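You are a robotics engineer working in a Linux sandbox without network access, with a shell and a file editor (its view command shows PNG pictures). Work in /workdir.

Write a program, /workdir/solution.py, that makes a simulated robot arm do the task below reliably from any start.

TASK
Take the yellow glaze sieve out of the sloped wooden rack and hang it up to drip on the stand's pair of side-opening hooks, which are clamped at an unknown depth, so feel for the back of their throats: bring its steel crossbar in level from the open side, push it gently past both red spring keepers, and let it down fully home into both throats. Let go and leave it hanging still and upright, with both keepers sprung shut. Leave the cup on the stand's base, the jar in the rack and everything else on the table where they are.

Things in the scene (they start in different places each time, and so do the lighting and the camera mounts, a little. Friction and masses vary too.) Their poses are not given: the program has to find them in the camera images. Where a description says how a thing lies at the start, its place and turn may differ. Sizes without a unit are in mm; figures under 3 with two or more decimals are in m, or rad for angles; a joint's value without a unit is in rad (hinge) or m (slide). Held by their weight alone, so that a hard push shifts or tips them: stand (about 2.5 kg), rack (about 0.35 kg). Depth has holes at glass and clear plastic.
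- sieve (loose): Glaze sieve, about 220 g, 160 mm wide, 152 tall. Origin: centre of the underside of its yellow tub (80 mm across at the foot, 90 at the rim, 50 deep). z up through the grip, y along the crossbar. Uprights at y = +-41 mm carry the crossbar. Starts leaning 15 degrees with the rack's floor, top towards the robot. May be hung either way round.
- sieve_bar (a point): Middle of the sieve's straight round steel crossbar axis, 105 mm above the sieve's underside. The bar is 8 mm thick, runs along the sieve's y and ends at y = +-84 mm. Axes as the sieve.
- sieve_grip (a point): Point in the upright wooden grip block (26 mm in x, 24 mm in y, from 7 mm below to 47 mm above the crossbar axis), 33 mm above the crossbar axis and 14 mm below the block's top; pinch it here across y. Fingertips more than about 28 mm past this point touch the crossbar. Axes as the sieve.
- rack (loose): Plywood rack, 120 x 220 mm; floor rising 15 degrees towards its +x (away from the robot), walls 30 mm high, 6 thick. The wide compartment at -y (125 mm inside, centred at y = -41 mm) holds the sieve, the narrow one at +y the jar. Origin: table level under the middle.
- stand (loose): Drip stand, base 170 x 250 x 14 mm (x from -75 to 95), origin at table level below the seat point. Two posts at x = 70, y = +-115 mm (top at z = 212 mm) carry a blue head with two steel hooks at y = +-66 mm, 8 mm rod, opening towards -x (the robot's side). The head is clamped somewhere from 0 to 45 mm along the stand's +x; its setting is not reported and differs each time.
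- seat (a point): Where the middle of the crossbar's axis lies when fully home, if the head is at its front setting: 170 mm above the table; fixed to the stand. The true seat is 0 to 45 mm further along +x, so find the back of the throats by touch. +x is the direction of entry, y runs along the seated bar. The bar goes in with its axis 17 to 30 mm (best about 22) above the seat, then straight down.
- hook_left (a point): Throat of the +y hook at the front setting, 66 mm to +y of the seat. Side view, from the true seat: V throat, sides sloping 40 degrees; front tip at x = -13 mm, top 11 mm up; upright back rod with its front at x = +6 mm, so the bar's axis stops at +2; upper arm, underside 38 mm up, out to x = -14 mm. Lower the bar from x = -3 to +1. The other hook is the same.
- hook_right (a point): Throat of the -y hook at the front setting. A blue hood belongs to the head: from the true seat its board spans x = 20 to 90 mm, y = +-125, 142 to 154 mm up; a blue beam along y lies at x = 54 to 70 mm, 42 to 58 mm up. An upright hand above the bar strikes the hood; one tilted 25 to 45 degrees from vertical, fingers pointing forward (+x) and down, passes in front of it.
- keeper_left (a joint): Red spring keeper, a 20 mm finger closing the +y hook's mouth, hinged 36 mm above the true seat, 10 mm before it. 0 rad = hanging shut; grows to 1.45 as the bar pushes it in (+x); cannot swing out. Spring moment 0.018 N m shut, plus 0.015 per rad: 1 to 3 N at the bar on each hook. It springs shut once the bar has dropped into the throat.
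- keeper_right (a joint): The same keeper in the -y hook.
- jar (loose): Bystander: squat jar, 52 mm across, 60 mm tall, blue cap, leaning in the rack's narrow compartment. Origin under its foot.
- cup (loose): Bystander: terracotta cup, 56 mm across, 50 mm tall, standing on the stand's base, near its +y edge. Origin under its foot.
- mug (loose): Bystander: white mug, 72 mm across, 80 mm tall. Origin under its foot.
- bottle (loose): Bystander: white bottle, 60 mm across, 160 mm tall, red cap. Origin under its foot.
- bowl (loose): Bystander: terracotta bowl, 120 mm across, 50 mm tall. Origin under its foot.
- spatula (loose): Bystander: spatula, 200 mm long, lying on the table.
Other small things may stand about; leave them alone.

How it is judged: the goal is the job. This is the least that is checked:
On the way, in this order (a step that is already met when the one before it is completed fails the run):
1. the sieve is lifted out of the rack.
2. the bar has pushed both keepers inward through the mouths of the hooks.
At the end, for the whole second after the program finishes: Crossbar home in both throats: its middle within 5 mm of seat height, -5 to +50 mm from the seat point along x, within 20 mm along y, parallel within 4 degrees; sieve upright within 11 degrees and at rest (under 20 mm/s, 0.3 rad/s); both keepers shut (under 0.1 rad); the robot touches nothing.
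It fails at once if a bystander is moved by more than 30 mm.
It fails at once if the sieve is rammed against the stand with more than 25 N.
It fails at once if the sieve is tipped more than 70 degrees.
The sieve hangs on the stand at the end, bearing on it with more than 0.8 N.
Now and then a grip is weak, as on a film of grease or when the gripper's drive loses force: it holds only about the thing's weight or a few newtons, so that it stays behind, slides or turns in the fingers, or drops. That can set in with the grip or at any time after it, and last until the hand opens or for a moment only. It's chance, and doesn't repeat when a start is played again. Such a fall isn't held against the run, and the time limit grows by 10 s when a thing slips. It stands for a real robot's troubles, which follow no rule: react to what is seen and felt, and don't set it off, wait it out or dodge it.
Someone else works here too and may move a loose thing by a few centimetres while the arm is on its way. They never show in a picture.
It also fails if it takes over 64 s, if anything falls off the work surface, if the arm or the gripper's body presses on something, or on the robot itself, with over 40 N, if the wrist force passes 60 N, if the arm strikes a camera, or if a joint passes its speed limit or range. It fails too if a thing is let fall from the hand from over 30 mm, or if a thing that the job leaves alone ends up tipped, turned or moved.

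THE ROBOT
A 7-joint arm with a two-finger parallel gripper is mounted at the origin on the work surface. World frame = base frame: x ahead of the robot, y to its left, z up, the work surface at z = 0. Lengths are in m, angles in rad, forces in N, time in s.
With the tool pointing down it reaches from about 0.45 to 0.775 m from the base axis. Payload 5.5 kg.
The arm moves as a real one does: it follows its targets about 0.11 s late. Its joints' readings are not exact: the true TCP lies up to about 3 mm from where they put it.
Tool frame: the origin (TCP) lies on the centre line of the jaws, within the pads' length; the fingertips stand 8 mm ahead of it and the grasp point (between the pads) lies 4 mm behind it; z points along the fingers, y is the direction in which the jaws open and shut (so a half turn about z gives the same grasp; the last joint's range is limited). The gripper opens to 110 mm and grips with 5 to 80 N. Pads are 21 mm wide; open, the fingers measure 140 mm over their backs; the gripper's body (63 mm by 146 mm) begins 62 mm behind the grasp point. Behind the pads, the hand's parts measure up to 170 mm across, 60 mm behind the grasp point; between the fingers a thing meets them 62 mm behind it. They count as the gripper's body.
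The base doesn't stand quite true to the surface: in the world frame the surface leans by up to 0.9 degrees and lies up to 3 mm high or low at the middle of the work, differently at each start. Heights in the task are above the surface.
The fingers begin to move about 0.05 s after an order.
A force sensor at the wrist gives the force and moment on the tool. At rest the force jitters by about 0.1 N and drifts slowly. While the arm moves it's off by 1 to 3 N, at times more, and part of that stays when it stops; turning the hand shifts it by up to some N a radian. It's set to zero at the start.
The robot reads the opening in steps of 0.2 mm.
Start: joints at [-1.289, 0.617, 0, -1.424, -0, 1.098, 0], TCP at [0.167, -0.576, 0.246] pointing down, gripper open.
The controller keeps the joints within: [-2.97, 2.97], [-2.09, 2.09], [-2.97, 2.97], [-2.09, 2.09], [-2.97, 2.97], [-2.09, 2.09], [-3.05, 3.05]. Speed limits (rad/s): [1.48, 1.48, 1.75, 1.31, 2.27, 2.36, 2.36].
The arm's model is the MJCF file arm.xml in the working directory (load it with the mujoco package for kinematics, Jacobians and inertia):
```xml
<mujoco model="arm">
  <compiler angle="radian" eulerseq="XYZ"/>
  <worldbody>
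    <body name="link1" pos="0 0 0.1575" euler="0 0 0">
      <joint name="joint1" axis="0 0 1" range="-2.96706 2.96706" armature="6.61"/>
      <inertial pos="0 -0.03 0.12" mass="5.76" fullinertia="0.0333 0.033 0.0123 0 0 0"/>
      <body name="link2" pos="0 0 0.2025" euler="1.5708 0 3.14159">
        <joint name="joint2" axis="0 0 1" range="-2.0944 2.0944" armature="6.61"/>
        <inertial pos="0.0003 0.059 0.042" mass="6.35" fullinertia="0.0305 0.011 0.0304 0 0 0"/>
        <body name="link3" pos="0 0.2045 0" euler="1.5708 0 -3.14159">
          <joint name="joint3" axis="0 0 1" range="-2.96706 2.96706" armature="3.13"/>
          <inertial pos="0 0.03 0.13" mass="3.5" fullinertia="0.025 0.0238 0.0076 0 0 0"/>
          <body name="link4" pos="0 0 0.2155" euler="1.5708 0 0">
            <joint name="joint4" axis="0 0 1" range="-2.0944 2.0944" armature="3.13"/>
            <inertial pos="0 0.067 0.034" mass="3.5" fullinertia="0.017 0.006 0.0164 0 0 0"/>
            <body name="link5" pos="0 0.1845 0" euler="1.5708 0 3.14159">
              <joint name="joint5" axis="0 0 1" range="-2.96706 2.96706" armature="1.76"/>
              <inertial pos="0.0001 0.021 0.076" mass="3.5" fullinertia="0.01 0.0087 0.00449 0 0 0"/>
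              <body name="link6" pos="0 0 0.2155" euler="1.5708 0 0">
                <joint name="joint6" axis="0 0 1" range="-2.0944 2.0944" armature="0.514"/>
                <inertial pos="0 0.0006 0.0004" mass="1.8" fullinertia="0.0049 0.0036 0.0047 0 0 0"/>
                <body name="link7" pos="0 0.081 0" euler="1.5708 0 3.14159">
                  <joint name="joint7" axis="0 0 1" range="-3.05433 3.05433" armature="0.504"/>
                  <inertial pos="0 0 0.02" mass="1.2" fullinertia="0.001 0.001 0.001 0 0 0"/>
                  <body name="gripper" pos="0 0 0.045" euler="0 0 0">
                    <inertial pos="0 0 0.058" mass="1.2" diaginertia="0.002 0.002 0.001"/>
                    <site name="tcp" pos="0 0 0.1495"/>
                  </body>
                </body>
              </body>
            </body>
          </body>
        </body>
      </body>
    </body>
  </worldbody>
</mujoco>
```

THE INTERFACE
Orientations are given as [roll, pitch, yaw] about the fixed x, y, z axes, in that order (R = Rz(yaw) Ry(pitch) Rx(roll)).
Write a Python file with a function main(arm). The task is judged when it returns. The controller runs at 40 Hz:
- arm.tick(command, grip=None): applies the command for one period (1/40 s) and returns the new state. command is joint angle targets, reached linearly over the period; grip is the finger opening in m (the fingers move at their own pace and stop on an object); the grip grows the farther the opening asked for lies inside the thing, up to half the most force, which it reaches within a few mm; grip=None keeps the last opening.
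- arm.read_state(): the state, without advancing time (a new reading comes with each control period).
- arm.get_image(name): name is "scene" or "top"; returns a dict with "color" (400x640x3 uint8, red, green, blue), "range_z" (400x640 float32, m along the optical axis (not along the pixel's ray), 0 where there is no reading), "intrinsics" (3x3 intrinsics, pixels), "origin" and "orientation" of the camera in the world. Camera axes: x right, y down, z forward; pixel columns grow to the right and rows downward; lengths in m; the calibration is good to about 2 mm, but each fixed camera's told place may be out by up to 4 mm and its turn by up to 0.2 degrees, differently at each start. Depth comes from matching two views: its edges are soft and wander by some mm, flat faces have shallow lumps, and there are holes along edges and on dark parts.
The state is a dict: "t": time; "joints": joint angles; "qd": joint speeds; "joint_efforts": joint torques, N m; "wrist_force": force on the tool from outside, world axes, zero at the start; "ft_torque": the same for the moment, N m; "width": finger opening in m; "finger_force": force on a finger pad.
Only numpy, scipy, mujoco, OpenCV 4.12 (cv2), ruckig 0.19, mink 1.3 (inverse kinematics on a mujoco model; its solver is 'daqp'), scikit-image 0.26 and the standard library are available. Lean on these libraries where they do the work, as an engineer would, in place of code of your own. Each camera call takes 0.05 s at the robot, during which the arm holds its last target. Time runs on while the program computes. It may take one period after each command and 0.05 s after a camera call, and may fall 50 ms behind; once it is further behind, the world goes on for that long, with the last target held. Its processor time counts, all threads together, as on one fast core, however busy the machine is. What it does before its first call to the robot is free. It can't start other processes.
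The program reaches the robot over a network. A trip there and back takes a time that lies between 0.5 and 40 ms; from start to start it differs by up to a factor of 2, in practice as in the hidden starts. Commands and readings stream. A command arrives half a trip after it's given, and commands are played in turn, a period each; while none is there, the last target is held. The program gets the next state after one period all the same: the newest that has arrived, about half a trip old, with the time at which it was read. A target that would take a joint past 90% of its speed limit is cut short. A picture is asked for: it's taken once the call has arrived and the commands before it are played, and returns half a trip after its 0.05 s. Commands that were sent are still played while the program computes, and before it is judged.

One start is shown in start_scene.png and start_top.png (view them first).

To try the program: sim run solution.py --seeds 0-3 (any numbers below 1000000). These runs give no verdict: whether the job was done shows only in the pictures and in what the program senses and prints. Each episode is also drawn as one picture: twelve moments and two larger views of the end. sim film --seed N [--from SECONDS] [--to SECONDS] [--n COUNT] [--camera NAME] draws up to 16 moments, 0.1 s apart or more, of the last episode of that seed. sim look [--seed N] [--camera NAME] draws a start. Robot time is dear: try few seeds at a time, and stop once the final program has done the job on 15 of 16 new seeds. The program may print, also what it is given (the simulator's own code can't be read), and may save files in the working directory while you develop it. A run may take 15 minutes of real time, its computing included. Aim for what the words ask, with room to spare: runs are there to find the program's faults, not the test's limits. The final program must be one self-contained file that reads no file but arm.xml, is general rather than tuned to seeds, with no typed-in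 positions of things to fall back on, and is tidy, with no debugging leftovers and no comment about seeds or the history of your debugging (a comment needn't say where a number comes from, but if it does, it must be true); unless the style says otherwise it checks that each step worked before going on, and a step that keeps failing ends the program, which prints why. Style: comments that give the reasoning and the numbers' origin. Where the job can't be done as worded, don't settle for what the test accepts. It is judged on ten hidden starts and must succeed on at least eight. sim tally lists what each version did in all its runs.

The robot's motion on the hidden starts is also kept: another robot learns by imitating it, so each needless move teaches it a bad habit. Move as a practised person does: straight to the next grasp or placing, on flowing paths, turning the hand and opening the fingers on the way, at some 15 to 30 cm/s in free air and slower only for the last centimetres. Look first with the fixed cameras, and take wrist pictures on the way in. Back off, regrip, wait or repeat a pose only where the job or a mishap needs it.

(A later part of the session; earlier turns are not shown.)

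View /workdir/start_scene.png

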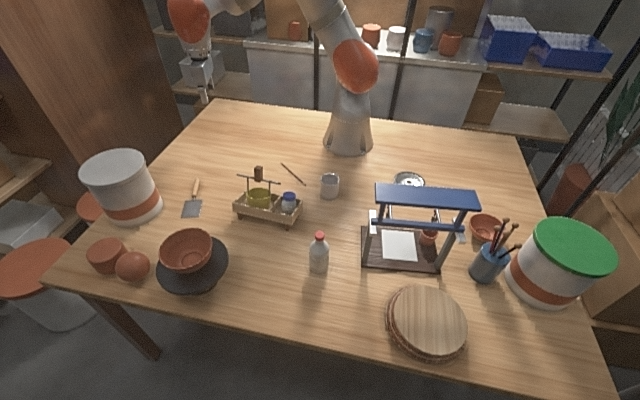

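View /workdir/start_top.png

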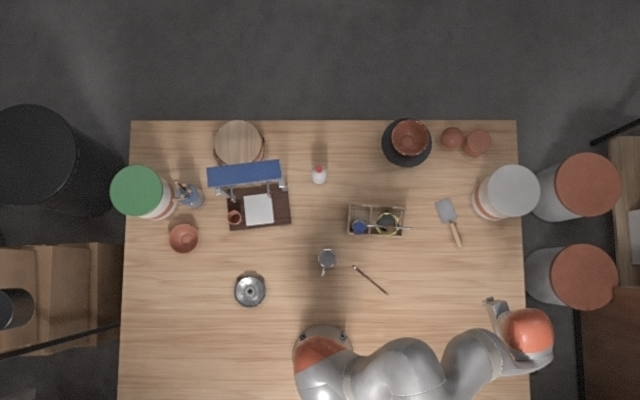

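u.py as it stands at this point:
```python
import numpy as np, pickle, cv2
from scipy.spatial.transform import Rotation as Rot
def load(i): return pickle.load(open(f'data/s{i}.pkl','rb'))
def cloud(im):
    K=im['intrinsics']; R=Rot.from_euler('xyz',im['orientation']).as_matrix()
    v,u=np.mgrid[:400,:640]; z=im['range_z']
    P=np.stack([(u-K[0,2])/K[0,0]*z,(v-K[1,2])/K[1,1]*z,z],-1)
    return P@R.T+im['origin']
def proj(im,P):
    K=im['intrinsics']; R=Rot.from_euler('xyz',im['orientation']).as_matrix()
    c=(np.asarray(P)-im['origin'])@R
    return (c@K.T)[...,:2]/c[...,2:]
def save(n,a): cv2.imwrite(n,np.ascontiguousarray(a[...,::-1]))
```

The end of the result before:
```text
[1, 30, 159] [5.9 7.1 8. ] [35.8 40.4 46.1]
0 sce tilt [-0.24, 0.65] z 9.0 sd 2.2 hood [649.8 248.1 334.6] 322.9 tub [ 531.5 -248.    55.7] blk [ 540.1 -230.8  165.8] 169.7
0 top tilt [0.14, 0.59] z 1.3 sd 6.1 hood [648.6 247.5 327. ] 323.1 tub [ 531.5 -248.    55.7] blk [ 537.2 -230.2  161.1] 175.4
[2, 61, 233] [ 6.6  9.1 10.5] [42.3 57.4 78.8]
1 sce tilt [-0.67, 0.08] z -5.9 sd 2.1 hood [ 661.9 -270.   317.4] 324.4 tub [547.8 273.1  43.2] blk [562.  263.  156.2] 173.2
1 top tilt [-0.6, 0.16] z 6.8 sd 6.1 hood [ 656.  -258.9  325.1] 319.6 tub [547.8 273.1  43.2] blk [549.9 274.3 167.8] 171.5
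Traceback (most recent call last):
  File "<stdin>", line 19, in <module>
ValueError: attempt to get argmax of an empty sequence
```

```bash
cd /workdir; python - <<'E'
from u import *
np.set_printoptions(precision=1,suppress=True,linewidth=200)
tiles=[];res=[];ch=[]
px=[(378,215),(250,212),(383,208),(272,217),(393,217),(250,212),(403,198),(266,198)]
for i in range(8):
  d=load(i);col=[];cc=[]
  u,v=px[i];im=d['top'][0];P=cloud(im)[v-8:v+8,u-8:u+8].reshape(-1,3);tub=np.median(P[P[:,2]<.3],0)
  for n in('scene','top'):
    im=d[n][0];P=cloud(im);ok=im['range_z']>0
    m=ok&(P[...,0]>.2)&(P[...,0]<.85)&(abs(P[...,1])<.55)
    Q=P[m&(abs(P[...,2])<.025)];A=np.c_[Q[:,0]-.6,Q[:,1],np.ones(len(Q))];k=np.ones(len(Q),bool)
    for _ in range(5):
        c=np.linalg.lstsq(A[k],Q[k,2],rcond=None)[0];r=Q[:,2]-A@c;k=abs(r)<2.5*r[k].std()
    H=P[...,2]-(c[0]*(P[...,0]-.6)+c[1]*P[...,1]+c[2])
    if i<2: res.append(cv2.applyColorMap(np.clip(cv2.GaussianBlur(np.where(ok,H,0),(0,0),1.5)/.02*255+128,0,255).astype('uint8'),cv2.COLORMAP_TURBO)[...,::-1])
    hm=cv2.erode((m&(abs(H-.324)<.015)).astype('uint8'),np.ones((3,3)))>0
    L=np.log(im['color']+4.);L-=np.median(L[m&(abs(H)<.005)],0)
    a=L[...,1]-L[...,0];b=L[...,1]-L[...,2]
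    bm=m&(H>.14)&(np.linalg.norm(P[...,:2]-tub[:2],axis=-1)<.09)
    if bm.any(): print(i,n[:3],'tilt',np.degrees(c[:2]).round(2).tolist(),'z',round(c[2]*1e3,1),'sd',round(r[k].std()*1e3,1),'hood',P[hm].mean(0)*1e3,round(H[hm].mean()*1e3,1),'tub',tub*1e3,'blk',P[bm].mean(0)*1e3,round(np.percentile(H[bm],80)*1e3,1))
    u,v=proj(im,tub+[-.01,0,.04]).astype(int)
    col.append(cv2.resize(im['color'][v-40:v+40,u-40:u+40],(400,400),interpolation=cv2.INTER_CUBIC))
    cc.append(cv2.resize(np.clip(np.stack([128-a*500,128+0*L[...,1],128-b*200],-1),0,255).astype('uint8')[v-40:v+40,u-40:u+40],(400,400),interpolation=0))
  tiles.append(np.vstack(col));ch.append(np.vstack(cc))
save('pics/z.png',np.vstack([np.hstack(tiles[:4]),np.hstack(tiles[4:])]))
save('pics/c.png',np.vstack([np.hstack(ch[:4]),np.hstack(ch[4:])]))
save('pics/r.png',np.vstack([np.hstack(res[:2]),np.hstack(res[2:])]))
E
```

View /workdir/pics/z.png

View /workdir/pics/c.png

View /workdir/pics/r.png

```text
0 sce tilt [-0.24, 0.65] z 9.0 sd 2.2 hood [649.8 248.1 334.6] 322.9 tub [ 568.  -232.4   50.1] blk [ 540.1 -230.8  165.8] 169.7
0 top tilt [0.14, 0.59] z 1.3 sd 6.1 hood [648.6 247.5 327. ] 323.1 tub [ 568.  -232.4   50.1] blk [ 537.2 -230.2  161.1] 175.4
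1 sce tilt [-0.67, 0.08] z -5.9 sd 2.1 hood [ 661.9 -270.   317.4] 324.4 tub [581.  268.8  63.9] blk [562.  263.  156.2] 173.2
1 top tilt [-0.6, 0.16] z 6.8 sd 6.1 hood [ 656.  -258.9  325.1] 319.6 tub [581.  268.8  63.9] blk [549.9 274.3 167.8] 171.5
2 sce tilt [0.17, 0.82] z -6.3 sd 2.2 hood [590.3 164.2 320.7] 324.6 tub [ 606.8 -260.5   49.8] blk [ 564.1 -256.7  149.7] 170.2
2 top tilt [0.24, 0.68] z 0.4 sd 6.2 hood [593.2 162.5 325.5] 323.2 tub [ 606.8 -260.5   49.8] blk [ 565.6 -265.1  159. ] 173.0
3 sce tilt [0.89, 0.12] z -2.7 sd 2.3 hood [ 636.5 -212.3  321.4] 324.0 tub [535.  196.4  51.7] blk [498.6 206.4 155.7] 171.9
3 top tilt [0.98, 0.04] z 4.9 sd 6.3 hood [ 627.7 -217.   329.4] 324.2 tub [535.  196.4  51.7] blk [493.2 206.6 163.9] 169.0
4 sce tilt [-0.61, -0.08] z 7.2 sd 2.2 hood [604.2 251.  329.5] 322.8 tub [ 563.9 -277.5   55. ] blk [ 542.  -283.4  166.7] 171.4
4 top tilt [-0.55, -0.04] z 4.5 sd 6.5 hood [597.4 266.9 324.5] 320.2 tub [ 563.9 -277.5   55. ] blk [ 530.5 -285.1  166.8] 174.6
5 sce tilt [-0.15, 0.65] z 0.4 sd 2.2 hood [ 587.4 -211.9  321.4] 323.3 tub [577.1 251.5  63.2] blk [549.1 257.3 161.8] 170.0
5 top tilt [0.07, 0.78] z 7.0 sd 5.8 hood [ 577.4 -209.   325.5] 321.3 tub [577.1 251.5  63.2] blk [542.  253.2 169.9] 170.1
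6 sce tilt [-0.6, 0.15] z -2.0 sd 2.2 hood [607.3 261.3 323.8] 325.2 tub [ 645.9 -335.6   55.3] blk [ 614.  -321.2  157.7] 173.5
6 top tilt [-0.49, 0.05] z 2.8 sd 6.3 hood [599.7 257.6 324.5] 321.5 tub [ 645.9 -335.6   55.3] blk [ 606.3 -327.   163.1] 169.1
7 sce tilt [0.28, 0.73] z 0.9 sd 2.1 hood [ 635.5 -174.4  323.4] 324.5 tub [628.6 218.8  53.3] blk [588.2 220.8 163.3] 172.2
7 top tilt [0.55, 0.69] z 3.0 sd 6.3 hood [ 628.7 -179.8  323.5] 322.3 tub [628.6 218.8  53.3] blk [584.6 220.9 164.7] 168.4
```

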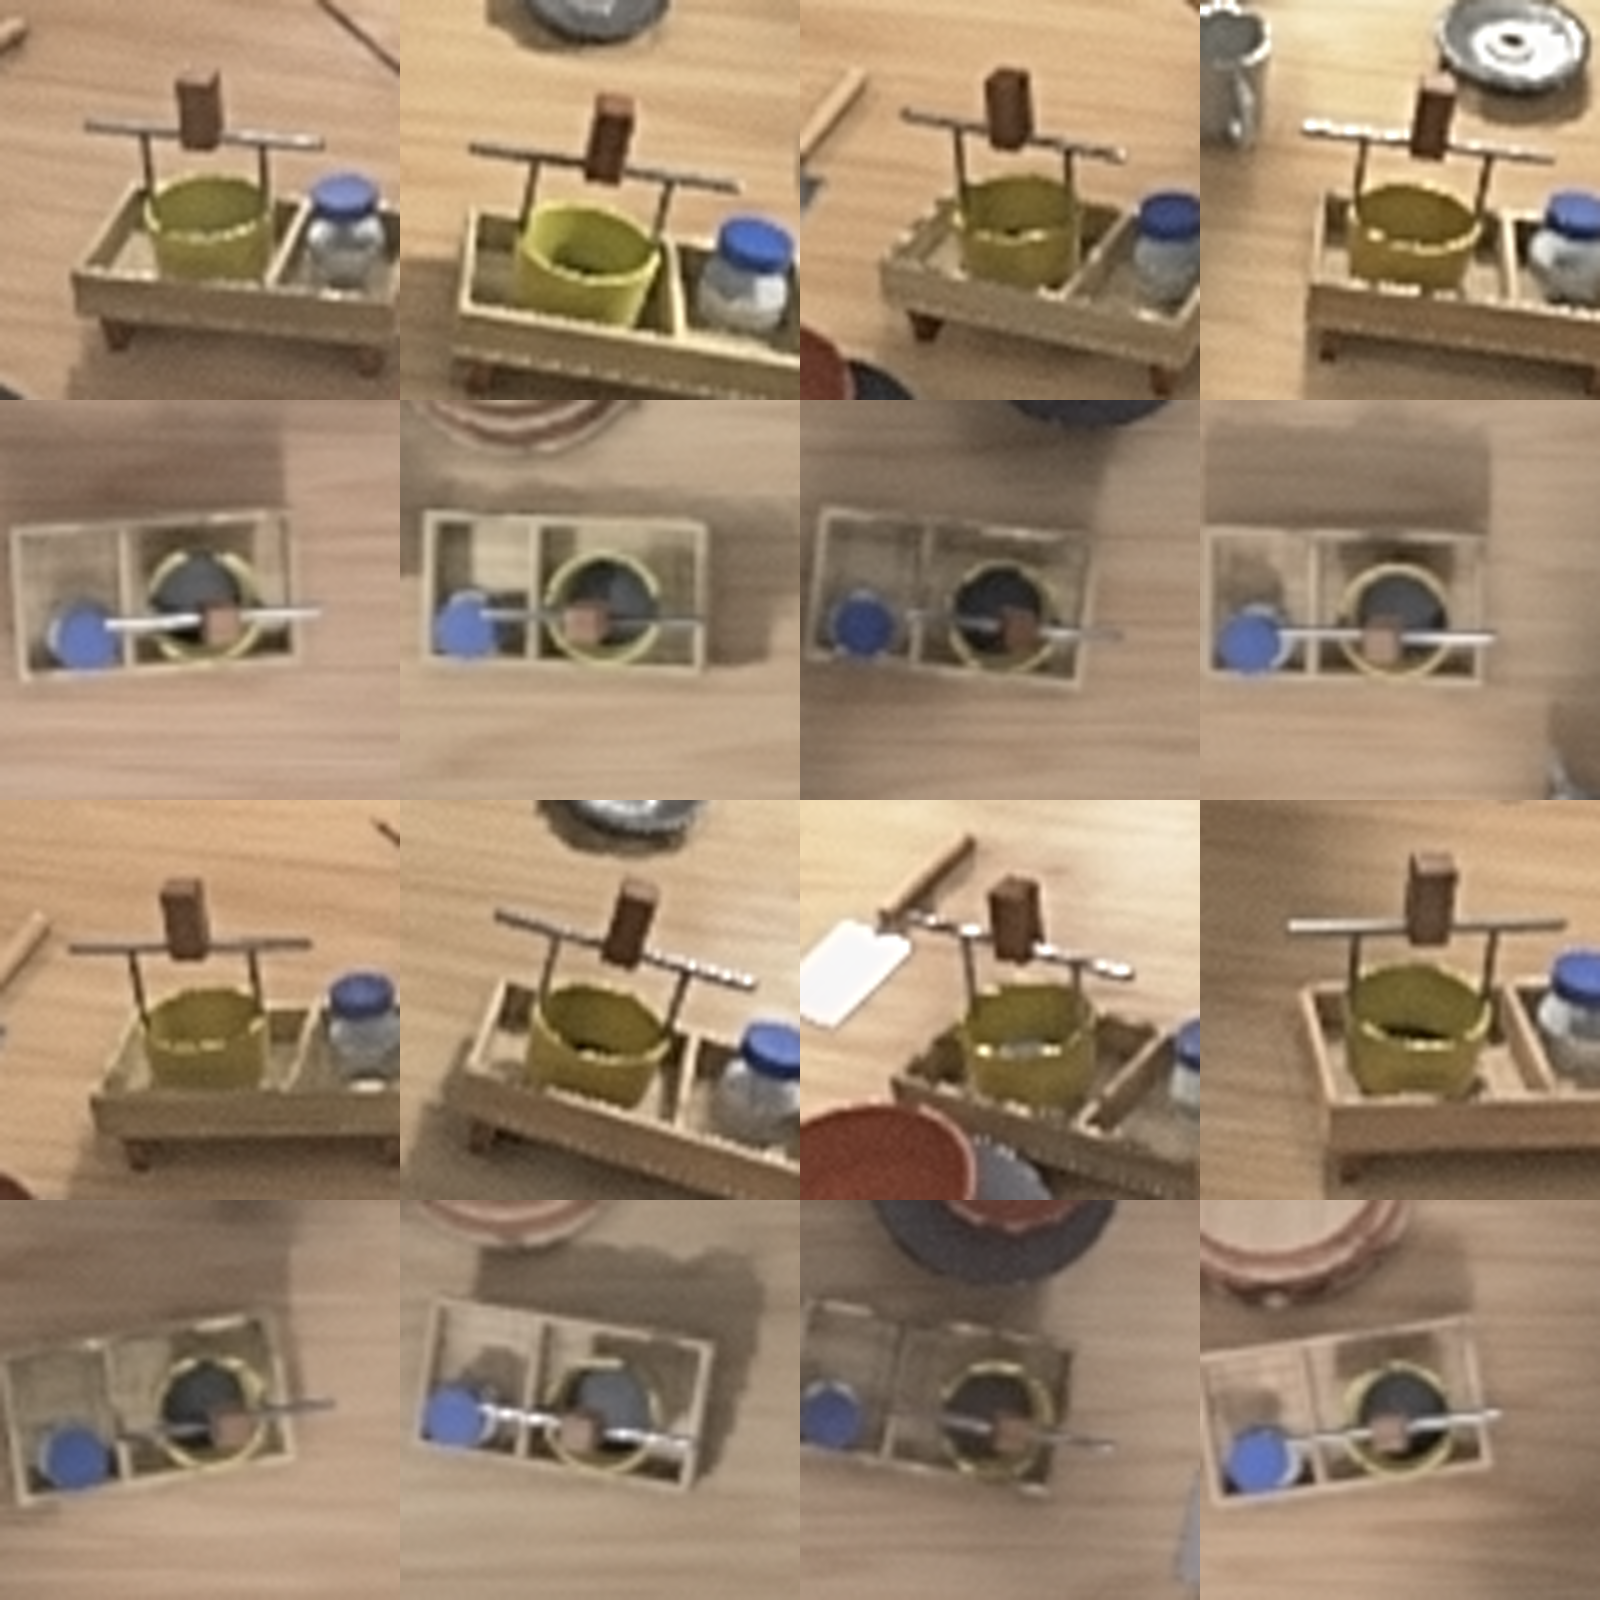

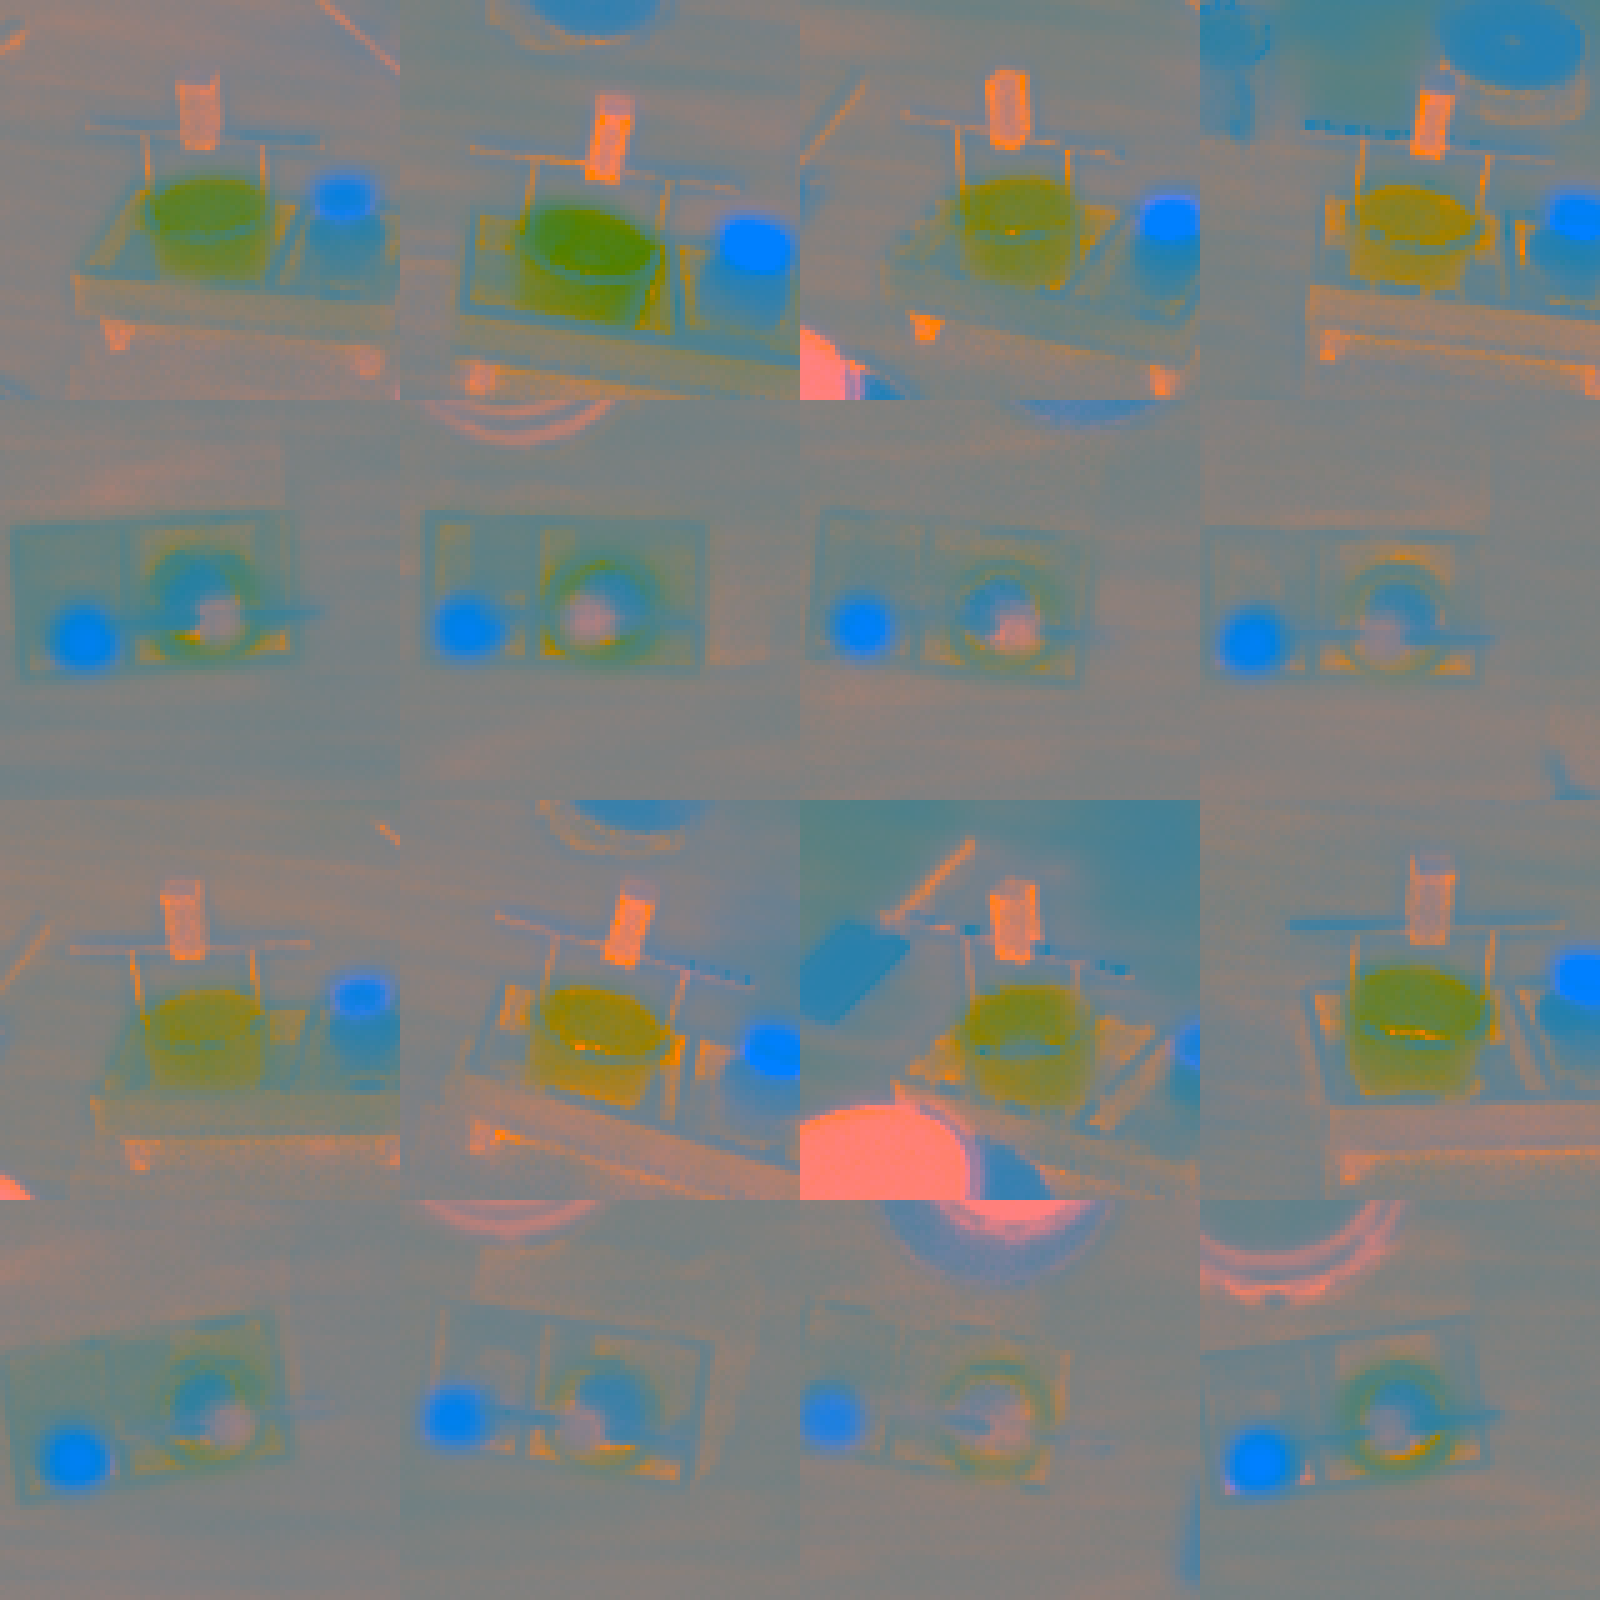

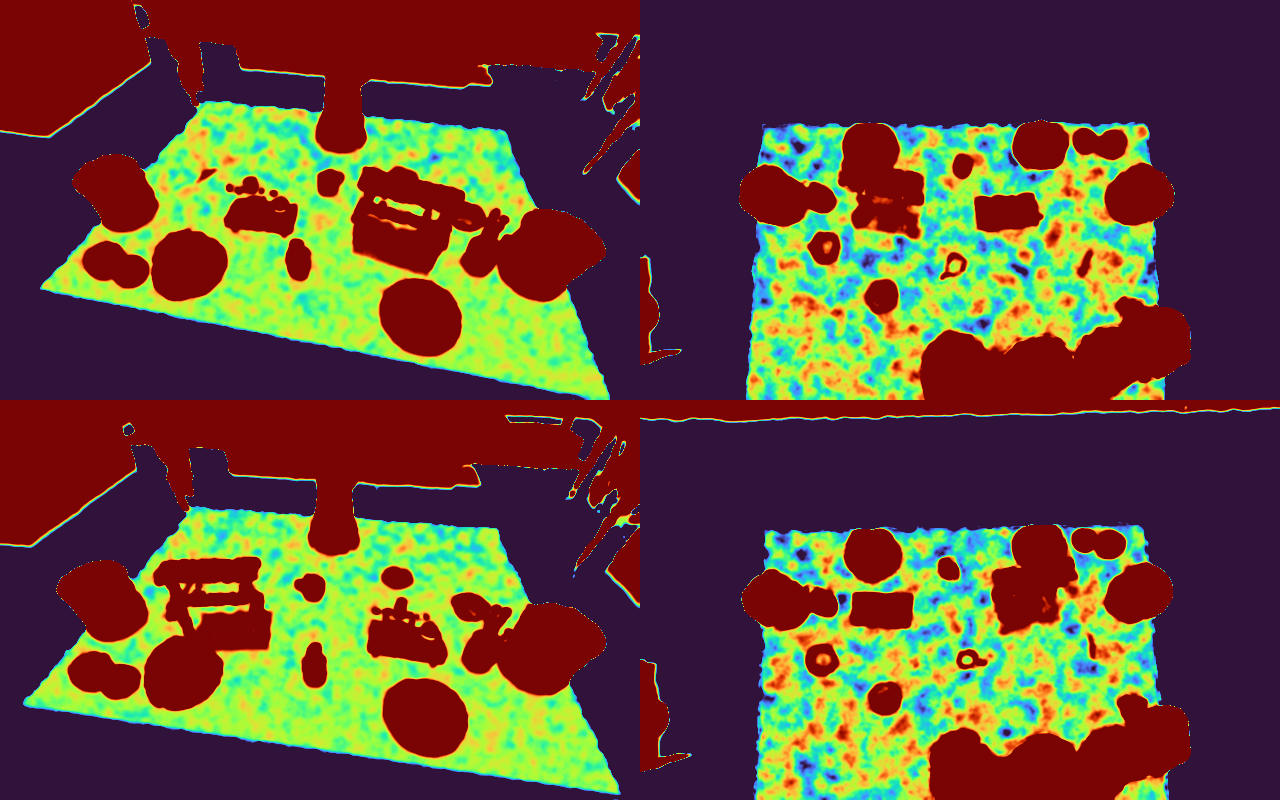

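```bash
cd /workdir; cat > p1.py <<'E'
"""Take the glaze sieve out of its rack and hang it on the drip stand's hooks.

The sieve and the stand's hood are found by fitting their outlines to the fixed cameras'
pictures. The hood travels with the hooks, so it tells roughly where the throats are; their
back and their bottom are then found by touch.

Poses are 4x4 matrices in the table frame: the world frame, levelled on the measured surface.
The sieve's frame has the task's axes, with its origin at the grip point. The seat's frame is
the true seat. Lengths are in m. Sizes come from the task text unless a comment says otherwise.
"""
import itertools
from functools import cached_property

import cv2
import mink
import mujoco
import numpy as np
import ruckig
from scipy import ndimage
from scipy.interpolate import BSpline, CubicSpline
from scipy.spatial.transform import Rotation

cv2.setNumThreads(1)                    # the time of all threads is charged to the program
X, Y, Z = np.eye(3)
DEG = np.pi / 180

# The sieve, from its grip point.
BAR = np.array([0, 0, -0.033])
BAR_HALF, UPRIGHT_Y = 0.084, 0.041
FOOT_Z, FOOT_R = -0.138, 0.040
RIM_Z, RIM_R = -0.088, 0.045
TUB = np.array([0, 0, (FOOT_Z + RIM_Z) / 2])
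BLOCK, BLOCK_HALF = np.array([0, 0, -0.013]), np.array([0.013, 0.012, 0.027])
RACK_LEAN = 15 * DEG

# The stand, from the true seat.
SEAT_HEIGHT = 0.170
HOOD, HOOD_HALF = np.array([0.055, 0, 0.148]), np.array([0.035, 0.125, 0.006])


class Failure(Exception):
    """The job cannot go on; the message says why."""


# ---------------------------------------------------------------- geometry

def pose(position=(0, 0, 0), yaw=0.0, lean=0.0):
    """A pose turned by yaw about the vertical, its top leaning back towards its -x."""
    T = np.eye(4)
    T[:3, :3] = Rotation.from_euler('ZY', [yaw, -lean]).as_matrix()
    T[:3, 3] = position
    return T


def apply(T, points):
    return np.asarray(points) @ T[:3, :3].T + T[:3, 3]


def local(T, points):
    return (np.asarray(points) - T[:3, 3]) @ T[:3, :3]


def yaw_of(T):
    return np.arctan2(-T[0, 1], T[1, 1])


def lean_of(T):
    return np.arctan2(T[2, 0], T[2, 2])


def unit(v):
    return v / (np.linalg.norm(v, axis=-1, keepdims=True) + 1e-12)


def turn_onto(a, b):
    """The smallest rotation that takes direction a to direction b."""
    return Rotation.align_vectors([b], [a])[0].as_matrix()


# ---------------------------------------------------------------- cameras

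class View:
    """One picture with its camera's pose, depth scale and the table's log colour."""

    def __init__(self, image, T, scale=1.0, wood=0.0):
        self.K, self.T, self.wood = np.asarray(image['intrinsics']), T, wood
        self.rgb = image['color'].astype(np.float32)
        self.depth = image['range_z'] * np.float32(scale)

    def project(self, points):
        c = local(self.T, points) @ self.K.T
        return c[..., :2] / c[..., 2:]

    def points(self, mask=True):
        v, u = np.nonzero(mask & (self.depth > 0))
        rays = np.c_[u, v, np.ones(len(u))] @ np.linalg.inv(self.K).T
        return apply(self.T, rays * self.depth[v, u, None])

    @cached_property
    def shade(self):
        """Log colour relative to the table's, which cancels the tint of the lighting."""
        return np.log(self.rgb + 4) - np.float32(self.wood)

    @cached_property
    def yellow(self):
        """0 to 1. The tub has less blue than the wood without being redder, as shadows and
        terracotta are, or far greener. The weights were chosen on sample pictures."""
        r, g, b = cv2.split(self.shade)
        return np.clip(np.minimum(g - b, g - b + 3 * (g - r)) / 0.35, 0, 1) * (g - r < 0.3)

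    @cached_property
    def blue(self):
        return (self.rgb[..., 2] - self.rgb[..., 0]) / 100


def sample(image, pixels, interpolation=cv2.INTER_LINEAR):
    return cv2.remap(image, pixels.astype(np.float32), None, interpolation,
                     borderMode=cv2.BORDER_REPLICATE)


def fit_table(view):
    """The surface's normal, a point on it, and its log colour, from the part within reach."""
    grid = np.zeros(view.depth.shape, bool)
    grid[::2, ::2] = True
    P, colour = view.points(grid), view.rgb[grid & (view.depth > 0)]
    near = (P[:, 0] > 0.1) & (np.hypot(P[:, 0], P[:, 1]) < 0.9) & (abs(P[:, 2]) < 0.03)
    P, colour = P[near], colour[near]
    keep = np.ones(len(P), bool)
    for _ in range(6):
        centre = P[keep].mean(0)
        normal = np.linalg.eigh(np.cov(P[keep].T))[1][:, 0]
        off = (P - centre) @ normal
        keep = abs(off) < 2.5 * off[keep].std()
    return normal * np.sign(normal[2]), centre, np.log(np.median(colour[keep], 0) + 4)


class Cameras:
    """The two fixed cameras, each levelled on the table as it sees it."""

    def __init__(self, arm):
        self.arm, self.calibration = arm, {}
        images = {name: arm.get_image(name) for name in ('scene', 'top')}
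        told, tables = {}, {}
        for name, image in images.items():
            told[name] = pose(image['origin'])
            told[name][:3, :3] = Rotation.from_euler('xyz', image['orientation']).as_matrix()
            tables[name] = fit_table(View(image, told[name]))

        # The cameras measure the surface's lean well, but its height worse than the 3 mm
        # to which it is known beforehand, so the measured height counts for little.
        normal, centre, _ = np.mean(list(tables.values()), 0)
        R = turn_onto(Z, normal)
        self.table = pose(centre * [1, 1, 0.2] - R @ (centre * [1, 1, 0]))
        self.table[:3, :3] = R

        for name, (normal, centre, wood) in tables.items():
            T = np.linalg.inv(self.table) @ told[name]
            T[:3, :3] = turn_onto(normal @ R, Z) @ T[:3, :3]
            # Most of a mismatch in the camera's height is put down to the scale of its depth.
            seen_height = (told[name][:3, 3] - centre) @ normal
            T[2, 3] += 0.3 * (seen_height - T[2, 3])
            self.calibration[name] = (T, T[2, 3] / seen_height, wood)
        self.first = [View(images[name], *self.calibration[name]) for name in images]

    def look(self, name='scene'):
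        return View(self.arm.get_image(name), *self.calibration[name])

    def align_on_seat(self):
        """Shift both cameras to agree on the hood, averaging their errors; return the seat."""
        seats = [find_seat(view) for view in self.first]
        found = [seat for seat in seats if seat is not None]
        if not found:
            raise Failure("neither camera finds the stand's hood")
        mean = pose(np.mean(found, 0)[:3, 3], np.mean([yaw_of(seat) for seat in found]))
        for view, seat in zip(self.first, seats):
            if seat is not None:
                view.T[:2, 3] += mean[:2, 3] - seat[:2, 3]      # shared with self.calibration
        return mean


# ---------------------------------------------------------------- outline fitting
# A model is a list of contours (points, outward normals, response), in the thing's frame.
# A response rates, from 0 to 1, each pixel on a short search line across the contour.

SEARCH = np.arange(-8, 8.1, 0.5)        # px along a search line


def falling_edge(image):
    def response(lines):
        return np.clip(-5 * np.gradient(sample(image, lines), axis=1), 0, None)
    return response


def any_edge(image):
    def response(lines):
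        step = np.linalg.norm(np.gradient(sample(image, lines), axis=1), axis=2)
        return step / (step + 0.3)
    return response


def thin_rod(image):
    """Steel shows lighter or darker than what is behind it, but unlike both sides, which
    are alike. The rods are 2 to 3 px wide, so the sides are read 2.5 px away."""
    def response(lines):
        line = sample(image, lines)
        padded = np.pad(line, ((0, 0), (5, 5), (0, 0)), 'edge')
        left, right = padded[:, :-10], padded[:, 10:]
        ridge = np.minimum(np.linalg.norm(line - left, axis=2), np.linalg.norm(line - right, axis=2))
        ridge = ndimage.uniform_filter1d(ridge, 3, axis=1)
        ridge = np.maximum(ridge - 0.5 * np.linalg.norm(left - right, axis=2), 0)
        return ridge / (ridge + 0.4)
    return response


def box_outline(centre, half, eye, spacing):
    """Points on those edges of a box where a face seen from the eye meets a hidden one."""
    points, normals = [], []
    axes = np.eye(3)
    for k, si, sj in itertools.product(range(3), (-1, 1), (-1, 1)):
        i, j = (k + 1) % 3, (k + 2) % 3
        if (si * (eye - centre)[i] > half[i]) != (sj * (eye - centre)[j] > half[j]):
            out = si * axes[i] + sj * axes[j]
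            along = np.linspace(-1, 1, int(2 * half[k] / spacing) + 2)[1:-1, None] * axes[k]
            normal = unit(np.cross(axes[k], centre + out * half - eye))
            points.append(centre + (out + along) * half)
            normals.append(np.tile(normal * np.sign(normal @ out), (len(along), 1)))
    return np.vstack(points), np.vstack(normals)


def hood_model(view, eye):
    return [(*box_outline(HOOD, HOOD_HALF, eye, 0.008), falling_edge(view.blue))]


RING = np.array([[np.cos(a), np.sin(a), 0] for a in np.arange(0, 360, 10) * DEG])


def tub_wall(radial, share):
    """Points of the tub's wall, a share of the way from foot to rim, and their normals."""
    points = radial * (FOOT_R + share * (RIM_R - FOOT_R)) + Z * (FOOT_Z + share * (RIM_Z - FOOT_Z))
    return points, unit(radial - Z * (RIM_R - FOOT_R) / (RIM_Z - FOOT_Z))


def tub_outline(eye):
    points, normals = [], []
    for share, end_seen in ((0, eye[2] < FOOT_Z), (1, eye[2] > RIM_Z)):
        P, N = tub_wall(RING, share)
        edge = (np.sum((eye - P) * N, 1) > 0) != end_seen
        points.append(P[edge])
        normals.append(unit(np.cross(np.cross(Z, RING), eye - P))[edge])
    side = unit(np.cross(Z, eye))
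    for share in (0.2, 0.4, 0.6, 0.8):
        P, N = tub_wall(np.array([side, -side]), share)
        points.append(P)
        normals.append(N)
    P, N = np.vstack(points), np.vstack(normals)
    return P, N * np.sign(np.sum((P - TUB) * N, 1))[:, None]


def sieve_model(view, eye):
    bar = [BAR + side * y * Y for side in (-1, 1) for y in np.linspace(0.022, BAR_HALF - 0.004, 12)]
    uprights = [[0, side * UPRIGHT_Y, z] for side in (-1, 1)
                for z in np.linspace(RIM_Z + 0.012, BAR[2] - 0.010, 6)]
    rods = np.array(bar + uprights)
    along = np.array([Y] * len(bar) + [Z] * len(uprights))
    return [(*tub_outline(eye), falling_edge(view.yellow)),
            (*box_outline(BLOCK, BLOCK_HALF, eye, 0.008), any_edge(view.shade)),
            (rods, unit(np.cross(along, eye - rods)), thin_rod(view.shade))]


def sieve_surface(eye):
    """Points of the tub's wall that face the eye, outside or through the opening."""
    P, N = map(np.vstack, zip(*(tub_wall(RING, share) for share in (0.35, 0.5, 0.65, 0.8))))
    sight = unit(eye - P)
    facing = np.sum(sight * N, 1)
    at_rim = P + sight * (RIM_Z - P[:, 2:]) / np.maximum(sight[:, 2:], 1e-3)
    return P[(facing > 0.3) | ((facing < -0.3) & (np.hypot(*at_rim[:, :2].T) < RIM_R))]


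def depth_gap(view, points):
    """How far behind the points the measured depth lies; nan at holes."""
    seen = sample(view.depth, view.project(points)[None], cv2.INTER_NEAREST)[0]
    return np.where(seen > 0, seen - local(view.T, points)[:, 2], np.nan)


def fit(model, views, guess, spread, surface=None, windows=(4, 3, 2.2, 1.6, 1.2, 1, 1)):
    """Gauss-Newton fit of a model's contours. Each round draws every contour point to the
    response within a narrower window (px). Spread is the guess's uncertainty: three shifts
    and three turns, about level axes with the guess's yaw. Returns the pose and the mean
    response on each contour, in the first view."""
    axes = pose(yaw=yaw_of(guess))[:3, :3]
    prior = np.diag(1 / np.square(spread))
    T, change = guess.copy(), np.zeros(6)
    for window in windows:
        H, g, support = prior.copy(), -prior @ change, []
        for view in views:
            eye = local(T, view.T[:3, 3])
            rows = []                   # (points, gradient of the residual, residual, weight)
            for points, normals, response in model(view, eye):
                P, N = apply(T, points), normals @ T[:3, :3].T
                pixels = view.project(P)
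                # N is normal to the plane through eye and contour, hence to its image too.
                across = unit((N @ view.T[:3, :3])[:, :2])
                flow = (view.project(P[:, None] + 1e-4 * np.eye(3)) - pixels[:, None]) / 1e-4
                rating = response(pixels[:, None] + SEARCH[:, None] * across[:, None])
                rating[depth_gap(view, P) < -0.035] = 0         # hidden behind something
                vote = rating ** 2 * np.exp(-0.5 * (SEARCH / window) ** 2)
                peak = vote.max(1)
                rows.append((P, np.einsum('nij,nj->ni', flow, across),
                             vote @ SEARCH / (vote.sum(1) + 1e-9),
                             peak / (peak + 0.1) / (2 * window) ** 2))
                if view is views[0]:
                    support.append(np.minimum(rating[:, abs(SEARCH) <= 0.5].max(1), 1).mean())
            if surface and view is views[0]:
                # Depth is blurred and lumpy: all its points together count as one 4 mm reading.
                P = apply(T, surface(eye))
                gap = depth_gap(view, P)
                ok = abs(gap) < 0.025
                rows.append((P[ok], np.tile(view.T[:3, 2], (ok.sum(), 1)), gap[ok],
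                             np.full(ok.sum(), 1 / (max(len(P), 1) * 0.004 ** 2))))
            for P, gradient, residual, weight in rows:
                J = np.c_[gradient @ axes, np.cross(P - T[:3, 3], gradient) @ axes]
                H += (J.T * weight) @ J
                g += (J.T * weight) @ residual
        change += np.linalg.solve(H, g)
        turn = Rotation.from_euler('xyz', change[3:]).as_matrix()
        T[:3, :3] = axes @ turn @ axes.T @ guess[:3, :3]
        T[:3, 3] = guess[:3, 3] + axes @ change[:3]
    return T, np.array(support)


def find_seat(view):
    """The true seat, from the hood: the one blue board at its height. None if not seen."""
    P = view.points(view.blue > -0.1)                           # glare can bleach it to white
    P = P[(abs(P[:, 2] - (SEAT_HEIGHT + HOOD[2] + HOOD_HALF[2])) < 0.012)
          & (P[:, 0] > 0) & (np.hypot(P[:, 0], P[:, 1]) < 0.99)]
    cell = 0.006
    cells = tuple(((P[:, :2] + [0, 1]) / cell).astype(int).T)
    grid = np.zeros((int(1 / cell) + 1, int(2 / cell) + 1), bool)
    grid[cells] = True
    # Opening drops the thin slices that this height cuts from the arm.
    labels, count = ndimage.label(ndimage.binary_opening(ndimage.binary_closing(grid), np.ones((4, 4))))
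    for label in range(1, count + 1):
        patch = P[labels[cells] == label, :2].astype(np.float32)
        centre, size, angle = cv2.minAreaRect(patch)
        if np.allclose(sorted(size), 2 * HOOD_HALF[:2], atol=0.035):
            yaw = ((angle + 90 * (size[0] > size[1]) + 90) % 180 - 90) * DEG
            guess = pose([*centre, SEAT_HEIGHT], yaw) @ pose(-HOOD[0] * X)
            seat, support = fit(hood_model, [view], guess, [0.02, 0.02, 1e-6, 1e-6, 1e-6, 0.1])
            if support[0] > 0.2:
                return seat
    return None


def find_tub(view):
    """Rough centre of the tub: the largest yellow patch within reach."""
    mask = cv2.morphologyEx((view.yellow > 0.6).astype(np.uint8), cv2.MORPH_CLOSE, np.ones((3, 3)))
    _, labels, stats, _ = cv2.connectedComponentsWithStats(mask)
    for label in 1 + np.argsort(-stats[1:, cv2.CC_STAT_AREA])[:6]:
        P = view.points(labels == label)
        if len(P) > 40:
            p = np.median(P, 0)
            if p[0] > 0.2 and np.hypot(p[0], p[1]) < 0.9 and -0.01 < p[2] < 0.3:
                return p + 0.015 * unit(p - view.T[:3, 3])      # the seen walls lie in front
    raise Failure('the yellow tub is not to be seen')


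def find_sieve(views, leans, yaws):
    """The best fit among sieves set about the tub with the given leans and yaws."""
    tub = find_tub(views[0])
    fits = [fit(sieve_model, views[:1], pose(tub, yaw, lean) @ pose(-TUB),
                [0.02, 0.02, 0.02, DEG, DEG, 0.3], sieve_surface, (4, 2.5, 1.5, 1))
            for lean in leans for yaw in yaws]
    best = max(fits, key=lambda result: result[1].sum())[0]
    return fit(sieve_model, views, best, [0.02, 0.02, 0.02, DEG, DEG, 0.3], sieve_surface, (2, 1.5, 1, 1, 1))
E
cat > t1.py <<'E'
from p1 import *
import u,time
np.set_printoptions(precision=2,suppress=True,linewidth=200)
class A:
    def __init__(s,i,k=0): s.d=u.load(i); s.k=k
    def get_image(s,n): return s.d[n][s.k]
def draw(view,items,c,w=40,S=400):
    x,y=view.project(c).astype(int); k=S/(2*w)
    im=cv2.resize(cv2.getRectSubPix(view.rgb.astype('uint8'),(2*w,2*w),(x-.5,y-.5)),(S,S),interpolation=cv2.INTER_CUBIC)
    for model,T in items:
      for P,N,_ in model(view,local(T,view.T[:3,3])):
        for p in (view.project(apply(T,P))-[x-w,y-w]+.5)*k: cv2.circle(im,tuple(p.astype(int).tolist()),1,(255,0,255),-1)
    return im
if __name__=='__main__':
  tl=[]
  for i in range(8):
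    a=A(i);t0=time.process_time();C=Cameras(a);t1=time.process_time()
    ss=[find_seat(v) for v in C.first];t2=time.process_time()
    seat=C.align_on_seat();t3=time.process_time()
    T1,s1=find_sieve(C.first[:1],[RACK_LEAN],[0]);t4=time.process_time()
    T,s=find_sieve(C.first,[RACK_LEAN],[0])
    print(i,'seat',seat[:2,3]*1e3,round(yaw_of(seat)/DEG,1),'diff',(ss[0]-ss[1])[:2,3]*1e3,round((yaw_of(ss[0])-yaw_of(ss[1]))/DEG,2),'t',np.diff([t0,t1,t2,t3,t4]))
    for TT,s_ in((T1,s1),(T,s)): print('    ',TT[:3,3]*1e3,np.array([yaw_of(TT),lean_of(TT),TT[2,1]])/DEG,s_)
    tl.append(np.vstack([draw(v,[(sieve_model,T)],apply(T,[0,0,-.06]),32,320) for v in C.first]+[draw(C.first[0],[(hood_model,seat)],apply(seat,HOOD),60,320)[80:240]]))
  u.save('pics/z.png',np.vstack([np.hstack(tl[:4]),np.hstack(tl[4:])]))
E
OMP_NUM_THREADS=1 python t1.py
```

View /workdir/pics/z.png

```text
0 seat [587.63 265.67] -11.4 diff [-3.28 -0.92] -0.1 t [0.04 0.04 0.03 0.02]
     [ 533.14 -234.89  162.31] [ 4.32 15.44 -0.19] [0.51 0.47 0.52]
     [ 530.51 -235.94  160.34] [ 3.61 16.09 -0.09] [0.5  0.47 0.52]
1 seat [ 602.38 -273.06] 10.6 diff [ 4.63 -8.41] -0.38 t [0.03 0.03 0.02 0.02]
     [552.97 269.14 163.15] [-5.15 15.52  0.24] [0.44 0.57 0.67]
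     [549.33 270.16 160.15] [-5.65 15.63  0.46] [0.44 0.58 0.67]
2 seat [535.45 176.21] -9.8 diff [-6.87 -0.15] -0.89 t [0.05 0.05 0.05 0.04]
     [ 563.2  -257.74  163.28] [-5.92 15.47 -0.12] [0.64 0.62 0.58]
     [ 561.56 -259.05  161.39] [-6.44 15.63 -0.09] [0.64 0.62 0.59]
3 seat [ 580.42 -216.26] 1.8 diff [3.95 0.8 ] 0.08 t [0.05 0.05 0.05 0.04]
     [496.81 206.26 162.87] [-1.5  15.72  0.39] [0.43 0.61 0.56]
     [494.36 206.57 161.15] [-0.88 16.11  0.31] [0.44 0.61 0.56]
4 seat [539.5 255.3] 10.9 diff [-2.01  1.23] 0.76 t [0.04 0.04 0.03 0.03]
     [ 533.66 -288.28  164.06] [11.03 15.81 -0.18] [0.55 0.52 0.59]
     [ 530.03 -289.88  161.38] [10.   16.23 -0.06] [0.56 0.53 0.59]
5 seat [ 522.96 -206.01] -4.8 diff [ 3.98 -2.43] 0.18 t [0.03 0.03 0.03 0.02]
     [540.95 261.1  161.32] [-11.15  15.72   0.38] [0.44 0.52 0.57]
     [538.39 261.28 159.32] [-10.75  16.08   0.25] [0.45 0.53 0.57]
6 seat [542.29 266.73] -2.8 diff [1.47 1.24] 0.23 t [0.04 0.03 0.03 0.02]
     [ 606.82 -327.43  161.13] [-8.32 15.5  -0.2 ] [0.54 0.56 0.41]
     [ 604.46 -328.29  159.12] [-8.4  15.69 -0.11] [0.54 0.58 0.4 ]
7 seat [ 574.69 -171.43] -6.5 diff [2.7  0.16] -0.37 t [0.03 0.03 0.03 0.02]
     [585.92 223.4  163.07] [ 6.94 15.82  0.65] [0.63 0.52 0.6 ]
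     [582.97 223.33 160.72] [ 7.09 16.55  0.74] [0.64 0.53 0.6 ]
```

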